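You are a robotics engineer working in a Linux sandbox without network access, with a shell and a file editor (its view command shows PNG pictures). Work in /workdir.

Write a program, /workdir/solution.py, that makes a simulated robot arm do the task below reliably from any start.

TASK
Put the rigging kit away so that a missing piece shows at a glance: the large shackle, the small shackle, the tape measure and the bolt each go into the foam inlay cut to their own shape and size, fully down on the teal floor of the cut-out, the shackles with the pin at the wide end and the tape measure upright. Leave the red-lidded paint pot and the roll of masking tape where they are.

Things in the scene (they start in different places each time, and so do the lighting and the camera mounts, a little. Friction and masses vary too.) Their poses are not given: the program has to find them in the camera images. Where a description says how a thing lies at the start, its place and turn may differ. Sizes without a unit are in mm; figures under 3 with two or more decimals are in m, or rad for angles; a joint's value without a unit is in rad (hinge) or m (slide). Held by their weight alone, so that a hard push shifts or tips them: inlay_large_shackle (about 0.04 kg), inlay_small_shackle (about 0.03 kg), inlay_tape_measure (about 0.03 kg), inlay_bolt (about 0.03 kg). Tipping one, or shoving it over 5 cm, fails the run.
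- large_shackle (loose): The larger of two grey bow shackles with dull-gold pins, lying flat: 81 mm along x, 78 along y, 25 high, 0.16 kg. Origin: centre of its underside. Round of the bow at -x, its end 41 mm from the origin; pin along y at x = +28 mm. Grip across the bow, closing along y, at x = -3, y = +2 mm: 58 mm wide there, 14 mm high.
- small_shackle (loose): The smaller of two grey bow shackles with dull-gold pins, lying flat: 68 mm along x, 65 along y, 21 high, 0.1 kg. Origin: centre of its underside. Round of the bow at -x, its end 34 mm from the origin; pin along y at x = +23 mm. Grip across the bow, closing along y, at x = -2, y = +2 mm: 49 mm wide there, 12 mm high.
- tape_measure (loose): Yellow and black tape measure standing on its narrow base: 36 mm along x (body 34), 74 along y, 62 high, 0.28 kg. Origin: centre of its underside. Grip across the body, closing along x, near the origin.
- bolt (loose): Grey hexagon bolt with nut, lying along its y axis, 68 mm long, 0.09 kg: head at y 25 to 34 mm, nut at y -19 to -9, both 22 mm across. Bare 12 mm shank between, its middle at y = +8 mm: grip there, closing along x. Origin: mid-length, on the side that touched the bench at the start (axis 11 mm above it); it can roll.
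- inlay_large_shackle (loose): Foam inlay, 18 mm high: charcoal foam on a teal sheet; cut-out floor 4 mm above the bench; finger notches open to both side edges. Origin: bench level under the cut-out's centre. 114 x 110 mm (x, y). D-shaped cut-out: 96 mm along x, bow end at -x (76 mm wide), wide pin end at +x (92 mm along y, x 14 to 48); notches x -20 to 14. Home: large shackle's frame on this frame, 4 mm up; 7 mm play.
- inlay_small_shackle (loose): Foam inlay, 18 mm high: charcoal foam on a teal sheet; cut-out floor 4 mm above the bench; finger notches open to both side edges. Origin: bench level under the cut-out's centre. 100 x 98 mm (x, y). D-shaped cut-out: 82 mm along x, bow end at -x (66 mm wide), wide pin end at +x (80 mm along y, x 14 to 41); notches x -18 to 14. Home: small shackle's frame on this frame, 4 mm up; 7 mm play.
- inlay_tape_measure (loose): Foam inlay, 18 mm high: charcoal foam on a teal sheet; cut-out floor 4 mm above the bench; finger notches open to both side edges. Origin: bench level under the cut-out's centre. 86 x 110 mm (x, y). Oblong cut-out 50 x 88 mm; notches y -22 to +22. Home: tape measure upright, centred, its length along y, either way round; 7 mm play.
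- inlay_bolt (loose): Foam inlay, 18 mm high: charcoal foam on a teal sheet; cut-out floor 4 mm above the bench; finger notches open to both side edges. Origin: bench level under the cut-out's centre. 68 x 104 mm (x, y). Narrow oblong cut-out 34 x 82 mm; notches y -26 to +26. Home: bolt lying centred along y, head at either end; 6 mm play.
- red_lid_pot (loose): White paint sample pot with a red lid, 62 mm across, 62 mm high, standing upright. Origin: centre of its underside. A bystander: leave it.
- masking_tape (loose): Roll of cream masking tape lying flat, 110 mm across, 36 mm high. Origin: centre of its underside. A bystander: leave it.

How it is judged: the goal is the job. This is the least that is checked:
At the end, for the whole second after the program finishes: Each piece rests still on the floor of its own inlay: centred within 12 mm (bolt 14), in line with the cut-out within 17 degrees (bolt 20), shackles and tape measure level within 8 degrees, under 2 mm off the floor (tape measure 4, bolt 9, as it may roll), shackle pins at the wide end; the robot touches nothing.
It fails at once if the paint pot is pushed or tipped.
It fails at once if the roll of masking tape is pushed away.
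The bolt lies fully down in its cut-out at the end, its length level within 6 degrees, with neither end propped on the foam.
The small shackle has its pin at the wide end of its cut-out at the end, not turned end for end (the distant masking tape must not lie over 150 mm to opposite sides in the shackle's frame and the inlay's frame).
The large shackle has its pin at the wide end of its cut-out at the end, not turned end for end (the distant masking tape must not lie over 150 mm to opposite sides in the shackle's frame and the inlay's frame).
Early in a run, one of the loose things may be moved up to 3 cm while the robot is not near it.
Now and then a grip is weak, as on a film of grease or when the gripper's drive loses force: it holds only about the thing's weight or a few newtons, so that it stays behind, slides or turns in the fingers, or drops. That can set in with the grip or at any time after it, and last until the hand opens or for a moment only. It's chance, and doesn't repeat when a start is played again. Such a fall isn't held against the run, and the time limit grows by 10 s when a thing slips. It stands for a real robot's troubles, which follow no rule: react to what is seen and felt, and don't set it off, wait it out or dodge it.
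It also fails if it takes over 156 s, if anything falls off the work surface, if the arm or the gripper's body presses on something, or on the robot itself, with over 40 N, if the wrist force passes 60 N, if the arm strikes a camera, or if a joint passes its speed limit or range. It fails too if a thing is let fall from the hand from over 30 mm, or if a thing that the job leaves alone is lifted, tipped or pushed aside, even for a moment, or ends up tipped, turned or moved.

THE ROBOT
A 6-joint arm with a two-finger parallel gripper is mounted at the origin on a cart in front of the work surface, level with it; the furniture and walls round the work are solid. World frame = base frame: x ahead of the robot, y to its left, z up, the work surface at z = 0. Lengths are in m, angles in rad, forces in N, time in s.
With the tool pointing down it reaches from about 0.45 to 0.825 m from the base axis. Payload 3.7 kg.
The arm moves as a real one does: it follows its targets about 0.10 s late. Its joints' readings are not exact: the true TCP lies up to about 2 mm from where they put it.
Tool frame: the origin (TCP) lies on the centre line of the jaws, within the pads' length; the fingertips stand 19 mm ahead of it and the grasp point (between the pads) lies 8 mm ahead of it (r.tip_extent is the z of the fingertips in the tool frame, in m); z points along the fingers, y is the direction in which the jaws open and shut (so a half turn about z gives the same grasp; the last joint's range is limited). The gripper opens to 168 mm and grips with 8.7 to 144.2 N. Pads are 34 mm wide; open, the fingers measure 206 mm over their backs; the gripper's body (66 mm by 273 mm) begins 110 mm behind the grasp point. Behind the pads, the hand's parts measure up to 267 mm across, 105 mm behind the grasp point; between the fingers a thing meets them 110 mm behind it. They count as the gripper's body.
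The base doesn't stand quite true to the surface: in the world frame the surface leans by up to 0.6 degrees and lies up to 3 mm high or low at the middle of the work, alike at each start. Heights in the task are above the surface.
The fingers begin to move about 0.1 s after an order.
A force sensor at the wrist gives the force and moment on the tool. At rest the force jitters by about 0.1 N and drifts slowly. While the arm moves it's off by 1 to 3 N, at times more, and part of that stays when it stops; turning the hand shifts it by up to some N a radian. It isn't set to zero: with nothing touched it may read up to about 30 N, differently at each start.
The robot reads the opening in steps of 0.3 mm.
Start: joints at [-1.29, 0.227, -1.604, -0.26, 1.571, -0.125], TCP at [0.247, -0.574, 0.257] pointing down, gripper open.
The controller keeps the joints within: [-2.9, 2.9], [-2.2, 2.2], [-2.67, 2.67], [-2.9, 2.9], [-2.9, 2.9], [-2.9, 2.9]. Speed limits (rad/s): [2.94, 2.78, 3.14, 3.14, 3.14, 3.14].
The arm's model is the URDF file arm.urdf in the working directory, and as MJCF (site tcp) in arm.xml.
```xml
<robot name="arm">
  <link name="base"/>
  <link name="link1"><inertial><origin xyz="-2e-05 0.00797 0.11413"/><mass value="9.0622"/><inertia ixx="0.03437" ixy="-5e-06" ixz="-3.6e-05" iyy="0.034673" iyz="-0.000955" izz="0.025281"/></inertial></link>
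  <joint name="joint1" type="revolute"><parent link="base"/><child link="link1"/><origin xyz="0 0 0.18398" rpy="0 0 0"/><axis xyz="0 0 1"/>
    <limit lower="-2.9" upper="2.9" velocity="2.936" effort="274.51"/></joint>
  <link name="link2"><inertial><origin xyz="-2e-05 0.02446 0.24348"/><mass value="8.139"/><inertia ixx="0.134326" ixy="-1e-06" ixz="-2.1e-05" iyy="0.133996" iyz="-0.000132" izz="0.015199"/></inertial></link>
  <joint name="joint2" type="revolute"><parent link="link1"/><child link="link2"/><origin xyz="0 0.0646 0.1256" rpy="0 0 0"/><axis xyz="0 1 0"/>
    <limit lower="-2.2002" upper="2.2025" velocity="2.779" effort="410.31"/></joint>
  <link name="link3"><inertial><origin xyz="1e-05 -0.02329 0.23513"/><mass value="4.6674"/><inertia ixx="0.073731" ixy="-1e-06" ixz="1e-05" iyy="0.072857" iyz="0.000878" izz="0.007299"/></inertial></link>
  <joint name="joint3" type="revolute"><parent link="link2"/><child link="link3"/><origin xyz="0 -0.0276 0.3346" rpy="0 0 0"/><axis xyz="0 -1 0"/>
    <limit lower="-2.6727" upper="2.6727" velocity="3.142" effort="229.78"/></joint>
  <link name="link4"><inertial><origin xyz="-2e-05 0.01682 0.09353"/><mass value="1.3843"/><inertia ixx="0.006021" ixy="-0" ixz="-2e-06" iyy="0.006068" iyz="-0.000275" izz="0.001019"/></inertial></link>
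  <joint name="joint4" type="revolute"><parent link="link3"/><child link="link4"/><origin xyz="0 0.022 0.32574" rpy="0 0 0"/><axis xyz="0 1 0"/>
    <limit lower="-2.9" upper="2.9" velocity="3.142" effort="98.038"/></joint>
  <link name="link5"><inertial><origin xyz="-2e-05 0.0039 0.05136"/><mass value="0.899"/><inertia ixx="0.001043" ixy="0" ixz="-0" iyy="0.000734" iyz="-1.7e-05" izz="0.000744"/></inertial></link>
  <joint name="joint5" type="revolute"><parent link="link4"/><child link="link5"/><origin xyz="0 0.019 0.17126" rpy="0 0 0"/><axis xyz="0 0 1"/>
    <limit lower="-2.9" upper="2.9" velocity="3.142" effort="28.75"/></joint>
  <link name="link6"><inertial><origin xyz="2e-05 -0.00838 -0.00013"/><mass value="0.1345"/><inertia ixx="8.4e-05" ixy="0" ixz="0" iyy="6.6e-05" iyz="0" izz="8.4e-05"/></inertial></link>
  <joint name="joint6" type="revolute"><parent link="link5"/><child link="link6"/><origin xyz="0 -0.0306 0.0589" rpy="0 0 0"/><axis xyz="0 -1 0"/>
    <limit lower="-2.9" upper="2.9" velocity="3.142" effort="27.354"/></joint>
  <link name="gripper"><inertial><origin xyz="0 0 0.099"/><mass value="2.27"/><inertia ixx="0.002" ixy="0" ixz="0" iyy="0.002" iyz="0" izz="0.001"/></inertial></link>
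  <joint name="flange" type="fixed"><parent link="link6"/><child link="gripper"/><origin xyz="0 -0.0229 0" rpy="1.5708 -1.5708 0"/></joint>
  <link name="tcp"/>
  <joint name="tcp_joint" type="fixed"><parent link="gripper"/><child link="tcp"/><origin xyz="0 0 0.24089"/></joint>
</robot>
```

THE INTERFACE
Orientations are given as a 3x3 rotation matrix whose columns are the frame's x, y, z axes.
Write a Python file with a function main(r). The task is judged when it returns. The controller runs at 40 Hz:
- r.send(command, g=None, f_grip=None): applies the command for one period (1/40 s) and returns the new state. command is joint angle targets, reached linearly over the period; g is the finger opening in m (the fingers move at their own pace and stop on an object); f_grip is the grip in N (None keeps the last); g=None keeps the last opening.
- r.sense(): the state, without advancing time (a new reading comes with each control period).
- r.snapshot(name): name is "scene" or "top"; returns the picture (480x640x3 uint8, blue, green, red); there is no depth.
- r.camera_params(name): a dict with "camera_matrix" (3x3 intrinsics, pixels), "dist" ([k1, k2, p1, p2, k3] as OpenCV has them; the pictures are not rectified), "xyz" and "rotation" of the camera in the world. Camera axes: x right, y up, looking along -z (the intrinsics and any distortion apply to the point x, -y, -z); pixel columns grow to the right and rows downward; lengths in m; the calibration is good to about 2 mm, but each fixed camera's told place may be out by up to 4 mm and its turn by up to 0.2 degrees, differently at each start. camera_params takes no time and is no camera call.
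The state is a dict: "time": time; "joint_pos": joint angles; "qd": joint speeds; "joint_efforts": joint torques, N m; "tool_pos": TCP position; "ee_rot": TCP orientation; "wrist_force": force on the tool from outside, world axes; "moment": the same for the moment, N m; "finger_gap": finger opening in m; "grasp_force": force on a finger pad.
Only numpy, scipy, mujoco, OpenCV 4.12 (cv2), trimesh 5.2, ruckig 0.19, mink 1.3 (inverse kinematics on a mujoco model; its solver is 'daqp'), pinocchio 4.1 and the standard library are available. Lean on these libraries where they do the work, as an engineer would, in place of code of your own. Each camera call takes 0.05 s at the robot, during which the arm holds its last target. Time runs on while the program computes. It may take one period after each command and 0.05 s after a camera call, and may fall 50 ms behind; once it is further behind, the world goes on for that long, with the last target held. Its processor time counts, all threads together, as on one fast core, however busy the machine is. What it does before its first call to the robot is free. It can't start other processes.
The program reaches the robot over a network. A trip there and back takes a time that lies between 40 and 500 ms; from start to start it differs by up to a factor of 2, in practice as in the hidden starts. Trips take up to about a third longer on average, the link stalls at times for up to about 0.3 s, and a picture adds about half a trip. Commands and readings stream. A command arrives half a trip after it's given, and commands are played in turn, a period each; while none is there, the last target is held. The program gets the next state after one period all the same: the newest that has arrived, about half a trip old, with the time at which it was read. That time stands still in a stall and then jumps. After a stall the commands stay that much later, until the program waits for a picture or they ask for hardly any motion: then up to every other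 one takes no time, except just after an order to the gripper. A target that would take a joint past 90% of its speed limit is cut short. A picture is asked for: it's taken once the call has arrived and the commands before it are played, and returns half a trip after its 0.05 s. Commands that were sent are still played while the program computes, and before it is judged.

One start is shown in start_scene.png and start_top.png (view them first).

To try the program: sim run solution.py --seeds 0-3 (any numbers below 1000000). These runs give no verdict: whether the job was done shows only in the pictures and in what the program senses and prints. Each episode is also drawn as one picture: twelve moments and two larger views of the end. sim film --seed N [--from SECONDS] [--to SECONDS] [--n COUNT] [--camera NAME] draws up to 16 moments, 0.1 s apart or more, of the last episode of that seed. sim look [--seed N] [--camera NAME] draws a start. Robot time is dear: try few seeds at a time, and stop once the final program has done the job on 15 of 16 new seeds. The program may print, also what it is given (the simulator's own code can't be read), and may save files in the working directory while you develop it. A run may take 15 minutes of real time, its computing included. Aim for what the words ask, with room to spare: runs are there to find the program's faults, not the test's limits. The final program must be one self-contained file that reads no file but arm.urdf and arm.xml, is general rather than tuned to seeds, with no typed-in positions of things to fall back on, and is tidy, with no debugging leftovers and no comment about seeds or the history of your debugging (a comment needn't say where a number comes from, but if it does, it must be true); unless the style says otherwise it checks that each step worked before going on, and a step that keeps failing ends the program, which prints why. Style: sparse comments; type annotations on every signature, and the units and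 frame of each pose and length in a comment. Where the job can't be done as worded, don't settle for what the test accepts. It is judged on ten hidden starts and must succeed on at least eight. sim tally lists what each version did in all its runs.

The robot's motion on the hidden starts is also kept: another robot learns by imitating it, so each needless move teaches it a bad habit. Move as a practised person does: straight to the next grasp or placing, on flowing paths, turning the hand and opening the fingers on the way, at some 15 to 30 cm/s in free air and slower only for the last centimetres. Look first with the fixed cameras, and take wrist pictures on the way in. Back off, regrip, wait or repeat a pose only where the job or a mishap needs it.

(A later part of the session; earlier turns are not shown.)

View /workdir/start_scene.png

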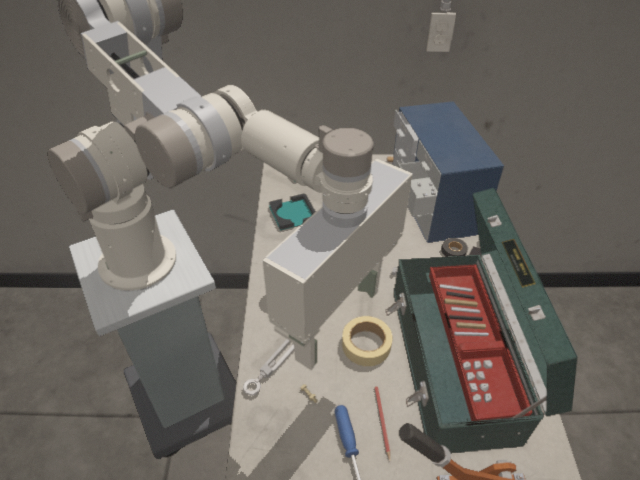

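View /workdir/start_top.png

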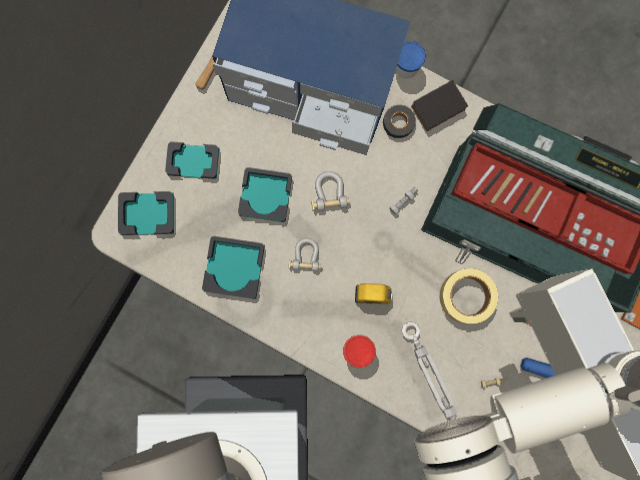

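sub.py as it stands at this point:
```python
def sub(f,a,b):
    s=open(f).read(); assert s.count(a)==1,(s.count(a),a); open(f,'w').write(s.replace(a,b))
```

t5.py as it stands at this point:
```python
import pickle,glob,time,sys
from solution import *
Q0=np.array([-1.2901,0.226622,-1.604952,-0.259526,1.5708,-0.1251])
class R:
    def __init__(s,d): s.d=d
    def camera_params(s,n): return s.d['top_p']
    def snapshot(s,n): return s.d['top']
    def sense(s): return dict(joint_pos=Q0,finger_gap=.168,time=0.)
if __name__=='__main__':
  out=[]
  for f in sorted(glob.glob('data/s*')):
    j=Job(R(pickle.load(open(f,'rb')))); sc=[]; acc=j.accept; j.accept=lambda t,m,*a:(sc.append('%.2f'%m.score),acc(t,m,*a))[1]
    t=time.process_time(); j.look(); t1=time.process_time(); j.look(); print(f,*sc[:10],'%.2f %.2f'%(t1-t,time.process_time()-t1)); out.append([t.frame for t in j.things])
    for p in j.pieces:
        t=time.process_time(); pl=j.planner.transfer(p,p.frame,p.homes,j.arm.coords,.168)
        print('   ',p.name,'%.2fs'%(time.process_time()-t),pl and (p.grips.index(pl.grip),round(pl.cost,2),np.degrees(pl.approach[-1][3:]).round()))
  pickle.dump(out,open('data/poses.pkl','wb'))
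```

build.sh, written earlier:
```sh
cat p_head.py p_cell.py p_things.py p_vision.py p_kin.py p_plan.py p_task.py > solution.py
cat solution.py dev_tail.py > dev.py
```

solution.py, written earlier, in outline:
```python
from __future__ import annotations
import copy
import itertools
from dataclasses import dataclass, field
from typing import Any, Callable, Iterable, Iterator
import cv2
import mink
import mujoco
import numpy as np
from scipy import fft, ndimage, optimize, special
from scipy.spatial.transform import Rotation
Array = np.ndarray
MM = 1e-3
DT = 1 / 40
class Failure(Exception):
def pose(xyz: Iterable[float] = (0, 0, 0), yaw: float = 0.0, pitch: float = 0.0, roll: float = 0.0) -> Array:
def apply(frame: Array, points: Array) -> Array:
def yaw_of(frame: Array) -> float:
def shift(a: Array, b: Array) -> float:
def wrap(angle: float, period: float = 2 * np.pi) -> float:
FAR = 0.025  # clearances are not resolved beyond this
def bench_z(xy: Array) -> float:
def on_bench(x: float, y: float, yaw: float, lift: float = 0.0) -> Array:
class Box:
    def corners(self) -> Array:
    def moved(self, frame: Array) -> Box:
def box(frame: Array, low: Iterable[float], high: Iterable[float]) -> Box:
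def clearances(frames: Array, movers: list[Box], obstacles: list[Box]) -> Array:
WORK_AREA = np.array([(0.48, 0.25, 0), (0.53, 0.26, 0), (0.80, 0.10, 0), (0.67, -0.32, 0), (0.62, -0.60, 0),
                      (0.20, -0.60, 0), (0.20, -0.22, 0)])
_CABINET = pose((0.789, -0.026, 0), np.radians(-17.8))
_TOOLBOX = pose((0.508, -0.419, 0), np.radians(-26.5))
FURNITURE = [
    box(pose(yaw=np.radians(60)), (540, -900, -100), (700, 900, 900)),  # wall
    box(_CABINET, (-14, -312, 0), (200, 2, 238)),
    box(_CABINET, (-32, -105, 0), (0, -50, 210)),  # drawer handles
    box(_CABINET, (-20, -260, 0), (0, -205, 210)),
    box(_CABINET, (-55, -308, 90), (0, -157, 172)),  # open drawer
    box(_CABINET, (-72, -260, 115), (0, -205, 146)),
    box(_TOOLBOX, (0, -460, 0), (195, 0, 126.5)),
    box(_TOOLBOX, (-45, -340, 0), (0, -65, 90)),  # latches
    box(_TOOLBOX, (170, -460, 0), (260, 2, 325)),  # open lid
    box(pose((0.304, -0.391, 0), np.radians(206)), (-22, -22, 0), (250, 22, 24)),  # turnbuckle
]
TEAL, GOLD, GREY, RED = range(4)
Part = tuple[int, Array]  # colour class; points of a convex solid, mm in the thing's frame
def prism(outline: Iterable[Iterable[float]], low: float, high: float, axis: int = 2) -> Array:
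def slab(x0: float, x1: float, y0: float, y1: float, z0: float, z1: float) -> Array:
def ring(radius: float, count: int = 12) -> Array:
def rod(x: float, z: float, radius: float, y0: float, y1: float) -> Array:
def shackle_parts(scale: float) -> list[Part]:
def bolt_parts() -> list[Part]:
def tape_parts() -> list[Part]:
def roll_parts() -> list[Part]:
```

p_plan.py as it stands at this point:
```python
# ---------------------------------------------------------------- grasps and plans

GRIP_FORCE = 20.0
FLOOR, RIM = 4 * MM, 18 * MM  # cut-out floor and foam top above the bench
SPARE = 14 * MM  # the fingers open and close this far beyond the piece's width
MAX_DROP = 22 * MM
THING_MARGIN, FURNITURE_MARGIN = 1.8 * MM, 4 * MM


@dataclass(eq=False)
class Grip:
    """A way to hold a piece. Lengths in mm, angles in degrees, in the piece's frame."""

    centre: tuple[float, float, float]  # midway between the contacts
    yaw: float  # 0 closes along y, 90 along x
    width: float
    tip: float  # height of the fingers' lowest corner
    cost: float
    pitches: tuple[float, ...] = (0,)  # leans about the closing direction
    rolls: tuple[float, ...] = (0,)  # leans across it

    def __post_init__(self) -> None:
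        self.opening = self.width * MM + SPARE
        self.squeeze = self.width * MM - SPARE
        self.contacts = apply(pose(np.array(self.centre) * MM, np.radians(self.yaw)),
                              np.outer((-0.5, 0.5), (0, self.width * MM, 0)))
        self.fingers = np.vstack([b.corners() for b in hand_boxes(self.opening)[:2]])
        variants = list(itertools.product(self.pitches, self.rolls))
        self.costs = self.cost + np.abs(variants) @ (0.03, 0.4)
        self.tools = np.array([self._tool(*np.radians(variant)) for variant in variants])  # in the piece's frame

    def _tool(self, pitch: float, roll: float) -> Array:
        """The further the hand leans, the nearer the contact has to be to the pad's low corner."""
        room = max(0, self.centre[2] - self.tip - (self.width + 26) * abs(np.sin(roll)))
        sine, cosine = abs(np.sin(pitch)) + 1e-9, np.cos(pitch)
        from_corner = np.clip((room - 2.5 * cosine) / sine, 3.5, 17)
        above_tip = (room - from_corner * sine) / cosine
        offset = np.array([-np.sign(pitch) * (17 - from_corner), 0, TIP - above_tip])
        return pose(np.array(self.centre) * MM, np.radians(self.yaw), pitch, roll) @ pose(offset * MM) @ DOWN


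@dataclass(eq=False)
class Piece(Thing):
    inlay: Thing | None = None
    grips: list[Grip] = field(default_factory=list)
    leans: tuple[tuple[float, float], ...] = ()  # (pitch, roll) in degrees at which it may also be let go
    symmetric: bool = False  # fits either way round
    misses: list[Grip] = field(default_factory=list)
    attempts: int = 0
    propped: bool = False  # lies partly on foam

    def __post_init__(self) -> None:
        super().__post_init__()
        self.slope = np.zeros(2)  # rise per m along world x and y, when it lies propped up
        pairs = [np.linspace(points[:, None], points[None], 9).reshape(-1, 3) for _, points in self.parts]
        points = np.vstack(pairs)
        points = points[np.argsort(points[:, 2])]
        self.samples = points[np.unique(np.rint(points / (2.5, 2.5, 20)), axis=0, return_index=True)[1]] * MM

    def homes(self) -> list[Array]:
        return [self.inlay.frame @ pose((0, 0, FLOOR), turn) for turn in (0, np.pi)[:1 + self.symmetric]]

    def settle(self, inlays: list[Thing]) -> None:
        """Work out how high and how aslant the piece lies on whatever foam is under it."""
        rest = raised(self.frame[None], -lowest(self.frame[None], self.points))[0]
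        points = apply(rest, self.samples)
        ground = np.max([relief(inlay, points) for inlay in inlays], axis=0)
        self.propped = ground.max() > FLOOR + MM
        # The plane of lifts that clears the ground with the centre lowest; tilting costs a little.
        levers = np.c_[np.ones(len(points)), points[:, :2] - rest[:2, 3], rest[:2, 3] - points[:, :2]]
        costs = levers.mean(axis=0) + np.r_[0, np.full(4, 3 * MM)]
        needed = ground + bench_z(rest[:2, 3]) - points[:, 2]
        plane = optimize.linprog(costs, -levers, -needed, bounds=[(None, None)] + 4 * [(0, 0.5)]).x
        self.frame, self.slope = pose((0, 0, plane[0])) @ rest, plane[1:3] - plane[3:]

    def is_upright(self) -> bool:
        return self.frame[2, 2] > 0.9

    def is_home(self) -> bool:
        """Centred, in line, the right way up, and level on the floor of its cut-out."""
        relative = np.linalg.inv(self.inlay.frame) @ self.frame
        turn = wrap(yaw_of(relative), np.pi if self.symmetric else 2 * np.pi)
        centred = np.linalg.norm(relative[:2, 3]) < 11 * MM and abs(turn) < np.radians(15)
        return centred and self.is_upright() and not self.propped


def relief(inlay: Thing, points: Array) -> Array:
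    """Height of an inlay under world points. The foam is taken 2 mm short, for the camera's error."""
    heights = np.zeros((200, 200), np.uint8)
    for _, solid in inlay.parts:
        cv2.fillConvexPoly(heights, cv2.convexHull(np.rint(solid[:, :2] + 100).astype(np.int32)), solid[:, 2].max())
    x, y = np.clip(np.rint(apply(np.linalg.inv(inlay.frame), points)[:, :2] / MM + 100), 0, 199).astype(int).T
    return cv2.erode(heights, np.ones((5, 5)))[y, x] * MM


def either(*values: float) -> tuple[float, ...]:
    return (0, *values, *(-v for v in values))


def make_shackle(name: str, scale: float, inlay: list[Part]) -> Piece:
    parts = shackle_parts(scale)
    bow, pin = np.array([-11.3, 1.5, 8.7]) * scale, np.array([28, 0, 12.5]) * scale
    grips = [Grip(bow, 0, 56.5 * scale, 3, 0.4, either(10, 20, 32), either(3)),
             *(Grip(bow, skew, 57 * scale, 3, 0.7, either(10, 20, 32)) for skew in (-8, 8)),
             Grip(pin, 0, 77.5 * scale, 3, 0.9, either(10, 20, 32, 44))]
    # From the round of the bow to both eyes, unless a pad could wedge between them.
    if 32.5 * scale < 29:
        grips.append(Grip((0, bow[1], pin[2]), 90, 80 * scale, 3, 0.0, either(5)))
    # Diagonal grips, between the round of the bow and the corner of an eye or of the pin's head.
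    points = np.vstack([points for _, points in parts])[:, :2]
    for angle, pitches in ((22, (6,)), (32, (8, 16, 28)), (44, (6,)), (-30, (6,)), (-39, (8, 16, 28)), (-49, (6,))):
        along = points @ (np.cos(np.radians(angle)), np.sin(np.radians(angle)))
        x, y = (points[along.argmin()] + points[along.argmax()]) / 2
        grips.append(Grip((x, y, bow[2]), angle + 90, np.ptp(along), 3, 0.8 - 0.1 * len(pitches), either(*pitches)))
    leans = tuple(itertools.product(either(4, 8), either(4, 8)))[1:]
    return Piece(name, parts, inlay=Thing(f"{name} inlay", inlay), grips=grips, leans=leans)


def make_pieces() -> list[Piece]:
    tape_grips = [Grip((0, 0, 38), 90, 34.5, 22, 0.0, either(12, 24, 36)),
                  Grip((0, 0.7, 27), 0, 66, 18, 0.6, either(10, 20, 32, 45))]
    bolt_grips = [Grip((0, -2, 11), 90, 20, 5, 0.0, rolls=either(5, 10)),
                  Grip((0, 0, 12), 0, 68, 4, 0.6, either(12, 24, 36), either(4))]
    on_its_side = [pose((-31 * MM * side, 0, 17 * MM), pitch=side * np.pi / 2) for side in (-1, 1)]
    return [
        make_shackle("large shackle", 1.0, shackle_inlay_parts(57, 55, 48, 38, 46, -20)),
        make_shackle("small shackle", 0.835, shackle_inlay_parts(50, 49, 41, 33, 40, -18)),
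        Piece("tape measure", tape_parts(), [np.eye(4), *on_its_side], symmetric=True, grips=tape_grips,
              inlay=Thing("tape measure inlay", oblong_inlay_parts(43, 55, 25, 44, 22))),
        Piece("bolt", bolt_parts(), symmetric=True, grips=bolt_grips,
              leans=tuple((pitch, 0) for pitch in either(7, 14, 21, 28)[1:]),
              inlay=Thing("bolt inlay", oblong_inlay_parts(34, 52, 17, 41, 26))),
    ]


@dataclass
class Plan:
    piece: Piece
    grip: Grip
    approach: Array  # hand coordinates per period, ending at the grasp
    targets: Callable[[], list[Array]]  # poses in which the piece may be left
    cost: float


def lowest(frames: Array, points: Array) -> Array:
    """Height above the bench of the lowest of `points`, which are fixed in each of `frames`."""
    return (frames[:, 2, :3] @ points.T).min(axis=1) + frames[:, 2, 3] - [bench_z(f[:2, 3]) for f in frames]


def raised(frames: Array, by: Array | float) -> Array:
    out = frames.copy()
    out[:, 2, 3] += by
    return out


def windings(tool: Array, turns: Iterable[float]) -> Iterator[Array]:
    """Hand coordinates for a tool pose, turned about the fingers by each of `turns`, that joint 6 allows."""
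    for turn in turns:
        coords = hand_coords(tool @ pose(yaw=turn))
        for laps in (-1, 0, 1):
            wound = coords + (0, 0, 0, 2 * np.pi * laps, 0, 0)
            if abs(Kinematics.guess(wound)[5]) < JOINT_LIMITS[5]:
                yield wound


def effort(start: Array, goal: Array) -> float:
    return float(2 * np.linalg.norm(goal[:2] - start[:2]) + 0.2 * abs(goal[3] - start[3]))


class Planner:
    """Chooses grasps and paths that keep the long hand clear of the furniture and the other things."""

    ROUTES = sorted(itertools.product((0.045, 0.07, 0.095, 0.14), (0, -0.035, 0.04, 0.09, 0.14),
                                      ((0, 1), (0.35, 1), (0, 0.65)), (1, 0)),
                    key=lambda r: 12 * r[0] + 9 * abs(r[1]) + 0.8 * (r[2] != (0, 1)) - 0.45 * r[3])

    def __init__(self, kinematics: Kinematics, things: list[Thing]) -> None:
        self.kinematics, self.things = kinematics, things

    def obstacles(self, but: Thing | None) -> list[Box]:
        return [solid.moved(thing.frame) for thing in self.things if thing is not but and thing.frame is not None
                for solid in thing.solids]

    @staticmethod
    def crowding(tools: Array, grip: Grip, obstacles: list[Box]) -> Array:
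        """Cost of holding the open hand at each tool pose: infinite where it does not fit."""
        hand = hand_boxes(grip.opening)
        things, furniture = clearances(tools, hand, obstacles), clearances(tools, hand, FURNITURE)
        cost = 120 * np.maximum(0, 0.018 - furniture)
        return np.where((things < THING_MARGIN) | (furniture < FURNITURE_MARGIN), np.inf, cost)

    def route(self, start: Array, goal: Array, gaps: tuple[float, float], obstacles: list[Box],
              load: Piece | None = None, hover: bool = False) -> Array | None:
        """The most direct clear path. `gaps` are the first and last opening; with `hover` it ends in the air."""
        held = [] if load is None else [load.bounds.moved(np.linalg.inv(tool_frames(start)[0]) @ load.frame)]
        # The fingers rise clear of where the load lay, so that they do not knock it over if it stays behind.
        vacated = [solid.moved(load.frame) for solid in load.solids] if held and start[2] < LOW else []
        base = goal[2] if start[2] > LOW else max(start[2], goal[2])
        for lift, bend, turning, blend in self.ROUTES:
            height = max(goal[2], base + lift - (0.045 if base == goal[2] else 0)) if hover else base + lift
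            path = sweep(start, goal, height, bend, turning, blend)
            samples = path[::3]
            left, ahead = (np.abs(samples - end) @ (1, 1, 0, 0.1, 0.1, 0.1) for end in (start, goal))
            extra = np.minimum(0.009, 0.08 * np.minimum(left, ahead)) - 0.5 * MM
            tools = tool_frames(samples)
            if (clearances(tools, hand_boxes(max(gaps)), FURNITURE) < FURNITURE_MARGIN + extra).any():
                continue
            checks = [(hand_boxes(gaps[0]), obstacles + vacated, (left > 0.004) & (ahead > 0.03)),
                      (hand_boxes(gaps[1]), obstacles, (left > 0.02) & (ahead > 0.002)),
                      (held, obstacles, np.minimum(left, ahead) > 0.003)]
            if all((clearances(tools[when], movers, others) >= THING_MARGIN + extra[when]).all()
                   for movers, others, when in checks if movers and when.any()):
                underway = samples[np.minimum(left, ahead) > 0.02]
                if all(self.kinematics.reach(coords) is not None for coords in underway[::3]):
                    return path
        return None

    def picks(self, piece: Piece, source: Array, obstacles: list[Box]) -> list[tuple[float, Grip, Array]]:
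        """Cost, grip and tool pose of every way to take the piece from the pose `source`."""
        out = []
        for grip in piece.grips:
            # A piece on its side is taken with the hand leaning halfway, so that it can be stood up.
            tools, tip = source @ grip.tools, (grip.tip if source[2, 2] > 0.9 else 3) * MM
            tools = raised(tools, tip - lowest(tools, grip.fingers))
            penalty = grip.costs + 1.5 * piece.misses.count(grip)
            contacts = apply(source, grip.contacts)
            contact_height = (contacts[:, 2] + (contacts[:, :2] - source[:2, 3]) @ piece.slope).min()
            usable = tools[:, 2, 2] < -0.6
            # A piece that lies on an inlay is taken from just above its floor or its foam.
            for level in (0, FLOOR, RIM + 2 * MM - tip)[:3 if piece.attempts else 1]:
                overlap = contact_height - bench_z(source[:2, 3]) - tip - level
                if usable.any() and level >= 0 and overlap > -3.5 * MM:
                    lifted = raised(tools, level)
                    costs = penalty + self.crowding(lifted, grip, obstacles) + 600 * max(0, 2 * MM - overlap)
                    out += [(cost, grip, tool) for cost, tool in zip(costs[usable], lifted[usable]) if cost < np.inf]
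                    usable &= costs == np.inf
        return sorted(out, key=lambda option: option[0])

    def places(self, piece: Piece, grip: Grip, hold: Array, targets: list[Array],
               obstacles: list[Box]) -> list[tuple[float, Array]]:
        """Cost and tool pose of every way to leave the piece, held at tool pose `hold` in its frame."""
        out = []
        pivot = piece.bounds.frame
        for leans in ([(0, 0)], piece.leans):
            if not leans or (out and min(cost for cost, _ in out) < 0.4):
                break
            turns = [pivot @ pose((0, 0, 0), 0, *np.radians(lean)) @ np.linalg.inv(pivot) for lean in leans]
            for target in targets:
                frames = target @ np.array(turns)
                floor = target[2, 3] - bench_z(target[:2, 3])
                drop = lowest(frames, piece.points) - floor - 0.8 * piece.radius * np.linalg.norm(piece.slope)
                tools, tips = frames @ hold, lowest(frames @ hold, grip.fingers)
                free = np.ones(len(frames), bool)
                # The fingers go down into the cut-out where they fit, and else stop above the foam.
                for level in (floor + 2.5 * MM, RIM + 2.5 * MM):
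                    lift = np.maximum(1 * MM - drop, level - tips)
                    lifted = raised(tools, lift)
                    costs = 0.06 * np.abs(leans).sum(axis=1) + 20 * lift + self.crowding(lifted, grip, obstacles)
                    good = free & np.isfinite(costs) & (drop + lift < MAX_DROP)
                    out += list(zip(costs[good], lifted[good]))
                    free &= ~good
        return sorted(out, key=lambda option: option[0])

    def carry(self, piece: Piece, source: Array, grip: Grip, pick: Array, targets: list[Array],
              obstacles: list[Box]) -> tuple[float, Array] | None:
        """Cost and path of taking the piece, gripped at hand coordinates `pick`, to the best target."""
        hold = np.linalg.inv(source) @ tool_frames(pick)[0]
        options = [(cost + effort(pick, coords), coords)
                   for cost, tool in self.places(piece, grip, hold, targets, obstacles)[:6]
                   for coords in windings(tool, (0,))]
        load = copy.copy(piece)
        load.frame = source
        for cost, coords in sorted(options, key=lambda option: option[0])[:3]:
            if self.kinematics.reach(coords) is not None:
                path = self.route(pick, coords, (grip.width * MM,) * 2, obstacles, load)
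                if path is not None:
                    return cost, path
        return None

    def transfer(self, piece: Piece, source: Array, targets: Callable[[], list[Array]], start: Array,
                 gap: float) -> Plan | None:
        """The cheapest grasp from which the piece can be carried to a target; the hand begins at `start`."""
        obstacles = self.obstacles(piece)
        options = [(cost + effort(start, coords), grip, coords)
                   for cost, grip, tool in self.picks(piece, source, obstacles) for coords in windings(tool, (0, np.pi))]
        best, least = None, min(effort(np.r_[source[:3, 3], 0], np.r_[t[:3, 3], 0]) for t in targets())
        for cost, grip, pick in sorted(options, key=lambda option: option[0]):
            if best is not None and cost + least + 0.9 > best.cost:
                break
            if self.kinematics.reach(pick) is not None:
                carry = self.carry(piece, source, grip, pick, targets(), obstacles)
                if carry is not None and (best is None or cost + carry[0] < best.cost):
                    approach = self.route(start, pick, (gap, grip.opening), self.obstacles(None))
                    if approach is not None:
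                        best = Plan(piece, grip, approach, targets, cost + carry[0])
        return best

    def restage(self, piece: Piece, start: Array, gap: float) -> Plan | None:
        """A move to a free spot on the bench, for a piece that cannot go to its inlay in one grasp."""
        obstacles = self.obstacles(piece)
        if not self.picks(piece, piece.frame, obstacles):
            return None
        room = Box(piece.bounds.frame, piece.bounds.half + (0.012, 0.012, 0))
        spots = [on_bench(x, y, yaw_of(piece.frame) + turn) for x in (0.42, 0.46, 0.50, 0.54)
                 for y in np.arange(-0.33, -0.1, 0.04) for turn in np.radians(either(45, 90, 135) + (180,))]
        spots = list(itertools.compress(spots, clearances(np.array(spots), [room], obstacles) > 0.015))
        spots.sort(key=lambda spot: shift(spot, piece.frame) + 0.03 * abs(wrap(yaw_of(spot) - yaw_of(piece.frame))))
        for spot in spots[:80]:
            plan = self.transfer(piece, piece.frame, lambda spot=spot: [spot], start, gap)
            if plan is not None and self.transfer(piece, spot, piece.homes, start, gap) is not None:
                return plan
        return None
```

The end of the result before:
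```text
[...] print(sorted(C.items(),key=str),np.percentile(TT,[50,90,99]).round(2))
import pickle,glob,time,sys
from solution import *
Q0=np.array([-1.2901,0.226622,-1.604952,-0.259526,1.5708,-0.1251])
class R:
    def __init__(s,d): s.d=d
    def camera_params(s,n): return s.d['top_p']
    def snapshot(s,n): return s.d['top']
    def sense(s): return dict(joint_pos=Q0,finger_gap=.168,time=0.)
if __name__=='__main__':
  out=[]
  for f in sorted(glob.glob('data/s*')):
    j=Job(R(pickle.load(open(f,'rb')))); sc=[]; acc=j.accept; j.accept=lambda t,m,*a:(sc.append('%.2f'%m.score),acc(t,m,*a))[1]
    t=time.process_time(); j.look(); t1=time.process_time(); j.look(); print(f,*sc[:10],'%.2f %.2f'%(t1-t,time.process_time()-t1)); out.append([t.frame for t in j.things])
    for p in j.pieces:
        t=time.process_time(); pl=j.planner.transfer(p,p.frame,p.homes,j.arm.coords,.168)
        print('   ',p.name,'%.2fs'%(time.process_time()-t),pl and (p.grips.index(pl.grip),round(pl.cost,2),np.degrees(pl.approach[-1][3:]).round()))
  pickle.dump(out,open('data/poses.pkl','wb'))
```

```bash
cd /workdir && python - <<'E'
from sub import sub
sub('p_plan.py',"""            extra = np.minimum(0.009,""","""            ahead = ahead + hover  # a stop in the air keeps the full margins to its end
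            extra = np.minimum(0.009,""")
sub('p_plan.py',"Grip((0, 0, 12), 0, 68, 4, 0.6,","Grip((0, 0, 12), 0, 68, 4, 1.2,")
sub('p_plan.py',"cost = 120 * np.maximum(0, 0.018 - furniture)","cost = 150 * np.maximum(0, 0.013 - furniture)")
sub('p_plan.py',"< 0.4):","< 0.6):")
sub('p_plan.py',"""                    lifted = raised(tools, lift)
                    costs = 0.06 * np.abs(leans).sum(axis=1) + 20 * lift + self.crowding(lifted, grip, obstacles)
                    good = free & np.isfinite(costs) & (drop + lift < MAX_DROP)
""","""                    lifted, fall = raised(tools, lift), drop + lift
                    costs = (0.06 * np.abs(leans).sum(axis=1) + 30 * fall + 100 * np.maximum(0, fall - 0.015)
                             + self.crowding(lifted, grip, obstacles))
                    good = free & np.isfinite(costs) & (fall < MAX_DROP)
""")
E
sh build.sh; export OMP_NUM_THREADS=1; for i in 1 2 3; do python t6.py $i 100 > data/o$i.txt & done; wait; cat data/o?.txt | cut -c1-700
```

```text
restage large shackle [ 0.612 -0.246] 151 [0.703 0.064] -11 0.69
the hand has no room to move the large shackle [(array([ 0.419, -0.428]), 152, array([0.562, 0.145]), -9)] [ 0.43 -0.04  0.04 -1.7  -0.09  0.  ]
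the hand has no room to move the large shackle [(array([ 0.419, -0.428]), 152, array([0.499, 0.099]), -10)] [ 0.44 -0.07  0.04 -1.7  -0.09 -0.  ]
the hand has no room to move the tape measure [(array([ 0.419, -0.428]), -3, array([ 0.659, -0.113]), 6)] [ 0.49 -0.03  0.04  0.7   0.   -0.  ]
the hand has no room to move the large shackle [(array([ 0.419, -0.428]), 152, array([ 0.437, -0.069]), -8)] [ 0.64  0.1   0.04 -0.06 -0.24 -0.  ]
restage large shackle [ 0.612 -0.246] 151 [0.499 0.099] -10 0.82
restage large shackle [ 0.629 -0.36 ] -174 [0.682 0.04 ] 2 0.37
[('fail', 4), ('n', 78), ('restage', 3), (('bolt', 0), 47), (('bolt', 1), 31), (('measure', 0), 49), (('measure', 1), 28), (('shackle', 0), 12), (('shackle', 1), 3), (('shackle', 10), 2), (('shackle', 2), 15), (('shackle', 3), 9), (('shackle', 4), 50), (('shackle', 5), 16), (('shackle', 6), 8), (('shackle', 7), 7), (('shackle', 8), 26), (('shackle', 9), 8)] [0.04 0.29 0.94]
restage large shackle [ 0.612 -0.246] 151 [0.654 0.071] -3 0.51
the hand has no room to move the tape measure [(array([ 0.612, -0.246]), 24, array([ 0.659, -0.113]), 6)] [ 0.63  0.05  0.04  0.    0.   -0.  ]
the hand has no room to move the large shackle [(array([ 0.419, -0.428]), 152, array([ 0.459, -0.087]), -2)] [ 0.64 -0.05  0.04 -0.02  0.   -0.  ]
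the hand has no room to move the bolt [(array([ 0.397, -0.407]), 7, array([0.647, 0.079]), 1)] [ 0.49 -0.09  0.05 -0.04  0.35 -0.  ]
the hand has no room to move the bolt [(array([ 0.397, -0.407]), 7, array([ 0.605, -0.082]), 2)] [ 0.68  0.09  0.05  0.14 -0.14  0.14]
the hand has no room to move the tape measure [(array([ 0.612, -0.246]), 24, array([0.562, 0.149]), 174)] [ 0.69  0.07  0.04 -1.75  0.   -0.  ]
restage large shackle [ 0.627 -0.28 ] -152 [ 0.639 -0.077] -5 0.18
restage small shackle [ 0.626 -0.22 ] -157 [0.639 0.091] -8 0.66
restage large shackle [ 0.627 -0.237] 151 [0.703 0.064] -11 0.59
restage large shackle [ 0.612 -0.246] 151 [ 0.469 -0.041] -10 0.3
[('fail', 5), ('n', 81), ('restage', 5), (('bolt', 0), 52), (('bolt', 1), 27), (('measure', 0), 43), (('measure', 1), 36), (('shackle', 0), 19), (('shackle', 1), 3), (('shackle', 10), 1), (('shackle', 2), 10), (('shackle', 3), 15), (('shackle', 4), 47), (('shackle', 5), 20), (('shackle', 6), 4), (('shackle', 7), 3), (('shackle', 8), 30), (('shackle', 9), 14)] [0.03 0.25 0.68]
restage large shackle [ 0.568 -0.286] 151 [0.703 0.064] -11 0.5
the hand has no room to move the large shackle [(array([ 0.419, -0.428]), 152, array([ 0.547, -0.055]), 1)] [ 0.68 -0.02  0.04 -0.1  -0.24 -0.  ]
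restage small shackle [ 0.612 -0.246] 151 [ 0.484 -0.021] -11 0.31
restage small shackle [ 0.568 -0.286] 151 [0.682 0.04 ] 2 0.25
the hand has no room to move the tape measure [(array([ 0.612, -0.246]), 24, array([0.642, 0.098]), -3)] [ 0.62 -0.06  0.04 -0.01 -0.12 -0.  ]
the hand has no room to move the bolt [(array([ 0.397, -0.407]), 7, array([0.631, 0.079]), 1)] [ 0.52  0.09  0.04  0.18  0.17 -0.  ]
the hand has no room to move the large shackle [(array([ 0.419, -0.428]), 152, array([0.703, 0.064]), -11)] [ 0.54  0.13  0.04  1.66  0.09 -0.  ]
the hand has no room to move the large shackle [(array([ 0.419, -0.428]), 152, array([0.494, 0.081]), 10)] [ 0.62 -0.06  0.04 -0.02  0.   -0.  ]
[('fail', 5), ('n', 84), ('restage', 3), (('bolt', 0), 63), (('bolt', 1), 20), (('measure', 0), 59), (('measure', 1), 24), (('shackle', 0), 22), (('shackle', 1), 4), (('shackle', 10), 3), (('shackle', 2), 17), (('shackle', 3), 7), (('shackle', 4), 46), (('shackle', 5), 19), (('shackle', 6), 9), (('shackle', 7), 1), (('shackle', 8), 26), (('shackle', 9), 14)] [0.03 0.25 0.64]
```

```bash
cd /workdir && export OMP_NUM_THREADS=1; python - <<'E'
import pickle,numpy as np
from solution import *
P=pickle.load(open('data/poses.pkl','rb'))
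for a in P: print(' | '.join('%.3f %.3f %4d'%(*f[:2,3],np.degrees(yaw_of(f))) for f in a[4:]))
print()
for a in P: print(' | '.join('%.3f %.3f %4d'%(*f[:2,3],np.degrees(yaw_of(f))) for f in a[:4]))
E
python t5.py | cut -c1-120
cat > t11.py <<'E'
from t5 import *
P=pickle.load(open('data/poses.pkl','rb')); j=Job(R(pickle.load(open(sorted(glob.glob('data/s*'))[0],'rb'))))
for t,f in zip(j.things,P[0]): t.frame=None
b=j.pieces[3]; b.frame=on_bench(.397,-.407,np.radians(7)); b.inlay.frame=on_bench(.647,.079,0)
j.bystanders[1].frame=P[0][5]
obs=j.planner.obstacles(b)
for c,g,t in j.planner.picks(b,b.frame,obs):
    for co in windings(t,(0,np.pi)):
        print(round(c,2),b.grips.index(g),np.degrees(co[3:]).round(), j.kinematics.reach(co) is not None, j.planner.carry(b,b.frame,g,co,b.homes(),obs) is not None, j.planner.route(np.array([.5,.09,.04,.18,.17,0]),co,(.08,g.opening),j.planner.obstacles(None)) is not None)
E
python t11.py
```

```text
0.372 -0.516   24 | 0.250 -0.302   43 | 0.568 -0.286  150 | 0.449 -0.234  171 | 0.385 -0.318   54 | 0.578 -0.200   54
0.366 -0.489   12 | 0.232 -0.289  107 | 0.414 -0.354  153 | 0.382 -0.189  171 | 0.530 -0.196   32 | 0.493 -0.251   43
0.378 -0.523   24 | 0.232 -0.320   67 | 0.551 -0.193 -161 | 0.485 -0.292 -167 | 0.390 -0.314   -5 | 0.385 -0.203   25
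0.339 -0.487   22 | 0.279 -0.312  105 | 0.483 -0.298  167 | 0.387 -0.364  129 | 0.391 -0.192   21 | 0.512 -0.191   27
0.397 -0.523   24 | 0.285 -0.309   72 | 0.437 -0.373  146 | 0.503 -0.190 -159 | 0.400 -0.199  -10 | 0.522 -0.342   11
0.377 -0.536   23 | 0.270 -0.293  109 | 0.451 -0.206  151 | 0.419 -0.428  152 | 0.379 -0.310   -3 | 0.565 -0.309   28
0.394 -0.523   25 | 0.315 -0.300   45 | 0.613 -0.269 -152 | 0.397 -0.407  178 | 0.521 -0.302    3 | 0.443 -0.234    7
0.372 -0.535   21 | 0.289 -0.317  107 | 0.556 -0.301  166 | 0.565 -0.195  179 | 0.378 -0.307   18 | 0.470 -0.172   53
0.404 -0.475   25 | 0.230 -0.337   44 | 0.398 -0.334  163 | 0.614 -0.218 -156 | 0.519 -0.303   -4 | 0.440 -0.192   30
0.390 -0.471   24 | 0.232 -0.348  110 | 0.388 -0.181 -160 | 0.590 -0.217  163 | 0.507 -0.300   34 | 0.364 -0.314   16
0.397 -0.522   21 | 0.222 -0.349  110 | 0.437 -0.309 -163 | 0.318 -0.291 -156 | 0.404 -0.189   -4 | 0.552 -0.284    3
0.400 -0.516   25 | 0.238 -0.268   72 | 0.413 -0.270 -158 | 0.610 -0.354 -173 | 0.521 -0.202   37 | 0.404 -0.381   43
0.374 -0.499   25 | 0.299 -0.283  110 | 0.587 -0.286 -138 | 0.449 -0.198  150 | 0.386 -0.307    3 | 0.463 -0.308    9
0.365 -0.517   27 | 0.243 -0.293  107 | 0.612 -0.246  150 | 0.437 -0.315  171 | 0.399 -0.178   23 | 0.501 -0.256   -8

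0.494 0.081   10 | 0.459 -0.087   -2 | 0.647 0.079    0 | 0.623 -0.060   -1
0.703 0.064  -11 | 0.544 0.130    5 | 0.622 -0.083  168 | 0.438 0.008  172
0.515 0.122    6 | 0.692 0.077    9 | 0.632 -0.067  169 | 0.447 -0.038    6
0.521 -0.057    1 | 0.490 0.114   -9 | 0.688 -0.020   -5 | 0.614 0.121    0
0.639 -0.077   -4 | 0.694 0.072  -10 | 0.562 0.149  173 | 0.463 -0.041    7
0.484 -0.021  -10 | 0.516 0.153   -8 | 0.631 0.048    0 | 0.659 -0.113    6
0.433 -0.047   -7 | 0.562 0.145   -8 | 0.575 -0.005    0 | 0.682 0.010   -1
0.461 -0.030   -2 | 0.654 0.071   -3 | 0.600 -0.075    8 | 0.492 0.111    6
0.658 0.089   -9 | 0.469 -0.041  -10 | 0.634 -0.071  171 | 0.515 0.111    2
0.639 0.091   -7 | 0.482 -0.041    7 | 0.498 0.110   -3 | 0.625 -0.074    9
0.525 0.021   -5 | 0.688 0.051  -11 | 0.496 -0.121    7 | 0.644 -0.104   -2
0.682 0.040    2 | 0.421 -0.112   -7 | 0.663 -0.103    0 | 0.450 0.057   10
0.499 0.099   -9 | 0.437 -0.069   -7 | 0.620 -0.065    0 | 0.642 0.098   -3
0.452 -0.025   -6 | 0.662 0.090    8 | 0.493 0.118   -4 | 0.605 -0.082    1
data/s0_975.pkl 0.94 0.94 0.91 0.92 0.99 0.89 0.95 0.93 0.93 0.92 0.36 0.06
    large shackle 0.04s (8, np.float64(3.29), array([22.,  0.,  0.]))
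    small shackle 0.05s (4, np.float64(2.25), array([-98.,   0.,   0.]))
    tape measure 0.28s (1, np.float64(2.81), array([-126.,    0.,    0.]))
    bolt 0.03s (0, np.float64(3.15), array([-36.,   0.,   0.]))
data/s1_972.pkl 0.92 0.94 0.93 0.94 0.99 0.90 0.92 0.93 0.93 0.94 0.42 0.06
    large shackle 1.51s (2, np.float64(4.41), array([-199.,  -10.,   -0.]))
    small shackle 0.05s (4, np.float64(2.73), array([-99.,   0.,   0.]))
    tape measure 0.04s (1, np.float64(2.62), array([-148.,    0.,    0.]))
    bolt 0.02s (0, np.float64(1.62), array([-46.,   0.,   0.]))
data/s_0.30753.pkl 0.93 0.88 0.94 0.94 0.99 0.89 0.93 0.90 0.94 0.94 0.32 0.08
    large shackle 0.02s (5, np.float64(3.22), array([-39.,   0.,  -0.]))
    small shackle 0.04s (4, np.float64(2.65), array([-78.,   0.,  -0.]))
    tape measure 0.03s (1, np.float64(2.14), array([-6.,  0., -0.]))
    bolt 0.02s (0, np.float64(1.25), array([-65.,   0.,   0.]))
data/s_0.31014.pkl 0.95 0.93 0.93 0.89 0.98 0.90 0.92 0.91 0.92 0.95 0.37 0.07
    large shackle 0.03s (5, np.float64(2.83), array([-70.,   0.,  -0.]))
    small shackle 0.12s (9, np.float64(3.09), array([0., 0., 0.]))
    tape measure 0.07s (0, np.float64(3.8), array([-69.,  24.,   0.]))
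    bolt 0.02s (0, np.float64(1.73), array([-63.,   0.,   0.]))
data/s_0.31118.pkl 0.93 0.90 0.89 0.93 0.99 0.90 0.93 0.93 0.93 0.94 0.32 0.07
    large shackle 1.04s (2, np.float64(4.35), array([-206.,    0.,   -0.]))
    small shackle 0.05s (4, np.float64(2.51), array([-69.,   0.,  -0.]))
    tape measure 0.02s (0, np.float64(1.74), array([-101.,    0.,    0.]))
    bolt 0.02s (0, np.float64(5.54), array([-78.,   0.,  10.]))
data/s_0.31331.pkl 0.94 0.93 0.91 0.92 0.99 0.90 0.95 0.90 0.92 0.95 0.35 0.06
    large shackle 0.05s (5, np.float64(2.9), array([-86.,   0.,  -0.]))
    small shackle 0.03s (0, np.float64(4.49), array([-28.,   0.,   0.]))
    tape measure 0.02s (0, np.float64(1.6), array([-93.,   0.,   0.]))
    bolt 0.72s (1, np.float64(6.45), array([-152.,   12.,    4.]))
data/s_0.31682.pkl 0.95 0.92 0.94 0.92 0.99 0.89 0.90 0.88 0.94 0.93 0.36 0.07
    large shackle 0.03s (3, np.float64(3.84), array([-152.,   10.,   -0.]))
    small shackle 0.13s (5, np.float64(3.51), array([-69.,  -6.,  -0.]))
    tape measure 0.03s (1, np.float64(2.26), array([ 4.,  0., -0.]))
    bolt 0.04s (0, np.float64(3.63), array([-83.,   0.,   0.]))
data/s_0.31985.pkl 0.96 0.94 0.95 0.93 0.98 0.88 0.92 0.91 0.92 0.94 0.36 0.07
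    large shackle 0.04s (8, np.float64(3.21), array([-142.,    0.,   -0.]))
    small shackle 0.03s (0, np.float64(3.38), array([-181.,    0.,   -0.]))
    tape measure 0.03s (0, np.float64(2.69), array([-71., -12.,  -0.]))
    bolt 0.02s (0, np.float64(1.79), array([-37.,   0.,   0.]))
data/s_0.32013.pkl 0.93 0.94 0.93 0.91 0.98 0.92 0.93 0.92 0.94 0.95 0.33 0.06
    large shackle 0.11s (9, np.float64(3.58), array([24.,  0.,  0.]))
    small shackle 0.03s (7, np.float64(3.83), array([-23.,  -6.,  -0.]))
    tape measure 0.03s (1, np.float64(3.05), array([-4., -0., -0.]))
    bolt 0.02s (0, np.float64(1.63), array([-59.,   0.,   0.]))
data/s_0.32363.pkl 0.94 0.95 0.92 0.94 0.99 0.82 0.93 0.91 0.94 0.89 0.35 0.06
    large shackle 0.05s (8, np.float64(3.16), array([-109.,    0.,   -0.]))
    small shackle 0.03s (0, np.float64(2.96), array([-16.,   0.,   0.]))
    tape measure 0.02s (0, np.float64(2.14), array([-55., -12.,  -0.]))
    bolt 0.03s (0, np.float64(2.88), array([-73.,   0.,   0.]))
data/s_0.33506.pkl 0.96 0.94 0.95 0.94 0.99 0.86 0.90 0.88 0.92 0.92 0.34 0.05
    large shackle 0.04s (5, np.float64(2.91), array([-42.,   0.,  -0.]))
    small shackle 0.05s (4, np.float64(2.51), array([-67.,   0.,  -0.]))
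    tape measure 0.02s (0, np.float64(1.22), array([-94.,   0.,   0.]))
    bolt 0.08s (1, np.float64(4.72), array([ 4., 12., -0.]))
data/s_0.33563.pkl 0.93 0.96 0.94 0.93 0.99 0.90 0.92 0.90 0.93 0.91 0.36 0.06
    large shackle 0.04s (5, np.float64(3.1), array([-36.,  -0.,  -0.]))
    small shackle 0.07s (9, np.float64(3.12), array([-123.,    0.,    0.]))
    tape measure 0.06s (1, np.float64(3.98), array([-142.,   20.,    0.]))
    bolt 0.02s (0, np.float64(1.6), array([-46.,   0.,   0.]))
data/s_0.33751.pkl 0.94 0.95 0.93 0.89 0.98 0.90 0.89 0.93 0.93 0.92 0.37 0.06
    large shackle 0.04s (3, np.float64(3.65), array([-139.,    0.,   -0.]))
    small shackle 0.05s (4, np.float64(2.41), array([-120.,    0.,   -0.]))
    tape measure 0.05s (0, np.float64(2.75), array([-87., -24.,  -0.]))
    bolt 0.02s (0, np.float64(1.69), array([-81.,   0.,   0.]))
data/s_0.33756.pkl 0.95 0.90 0.91 0.93 0.98 0.90 0.93 0.90 0.91 0.93 0.36 0.07
    large shackle 0.25s None
    small shackle 0.06s (4, np.float64(2.78), array([-99.,   0.,  -0.]))
    tape measure 0.02s (0, np.float64(1.6), array([-66.,   0.,   0.]))
    bolt 0.02s (1, np.float64(3.51), array([-8.,  0., -0.]))
1.72 1 [  7. -12.  -0.] True True True
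1.72 1 [-173.   12.    0.] True False True
2.0 0 [97.  0. -5.] True True False
2.0 0 [-83.   0.   5.] True True False
2.29 1 [  7. -24.  -0.] True True True
2.29 1 [-173.   24.    0.] True False True
2.84 1 [  7. -36.  -0.] True True True
2.84 1 [-173.   36.    0.] True False True
2.89 1 [ 7.  0. -4.] True False True
2.89 1 [-173.    0.    4.] True True True
4.0 0 [ 97.   0. -10.] True True False
4.0 0 [-83.   0.  10.] True True False
4.17 1 [ 7. 12. -4.] True False True
4.17 1 [-173.  -12.    4.] True True True
4.55 1 [  7. -36.  -4.] True True True
4.55 1 [-173.   36.    4.] True False True
4.74 1 [  7. -24.  -4.] True True True
4.74 1 [-173.   24.    4.] True False True
5.17 1 [  7. -36.   4.] True True True
5.17 1 [-173.   36.   -4.] True False True
```

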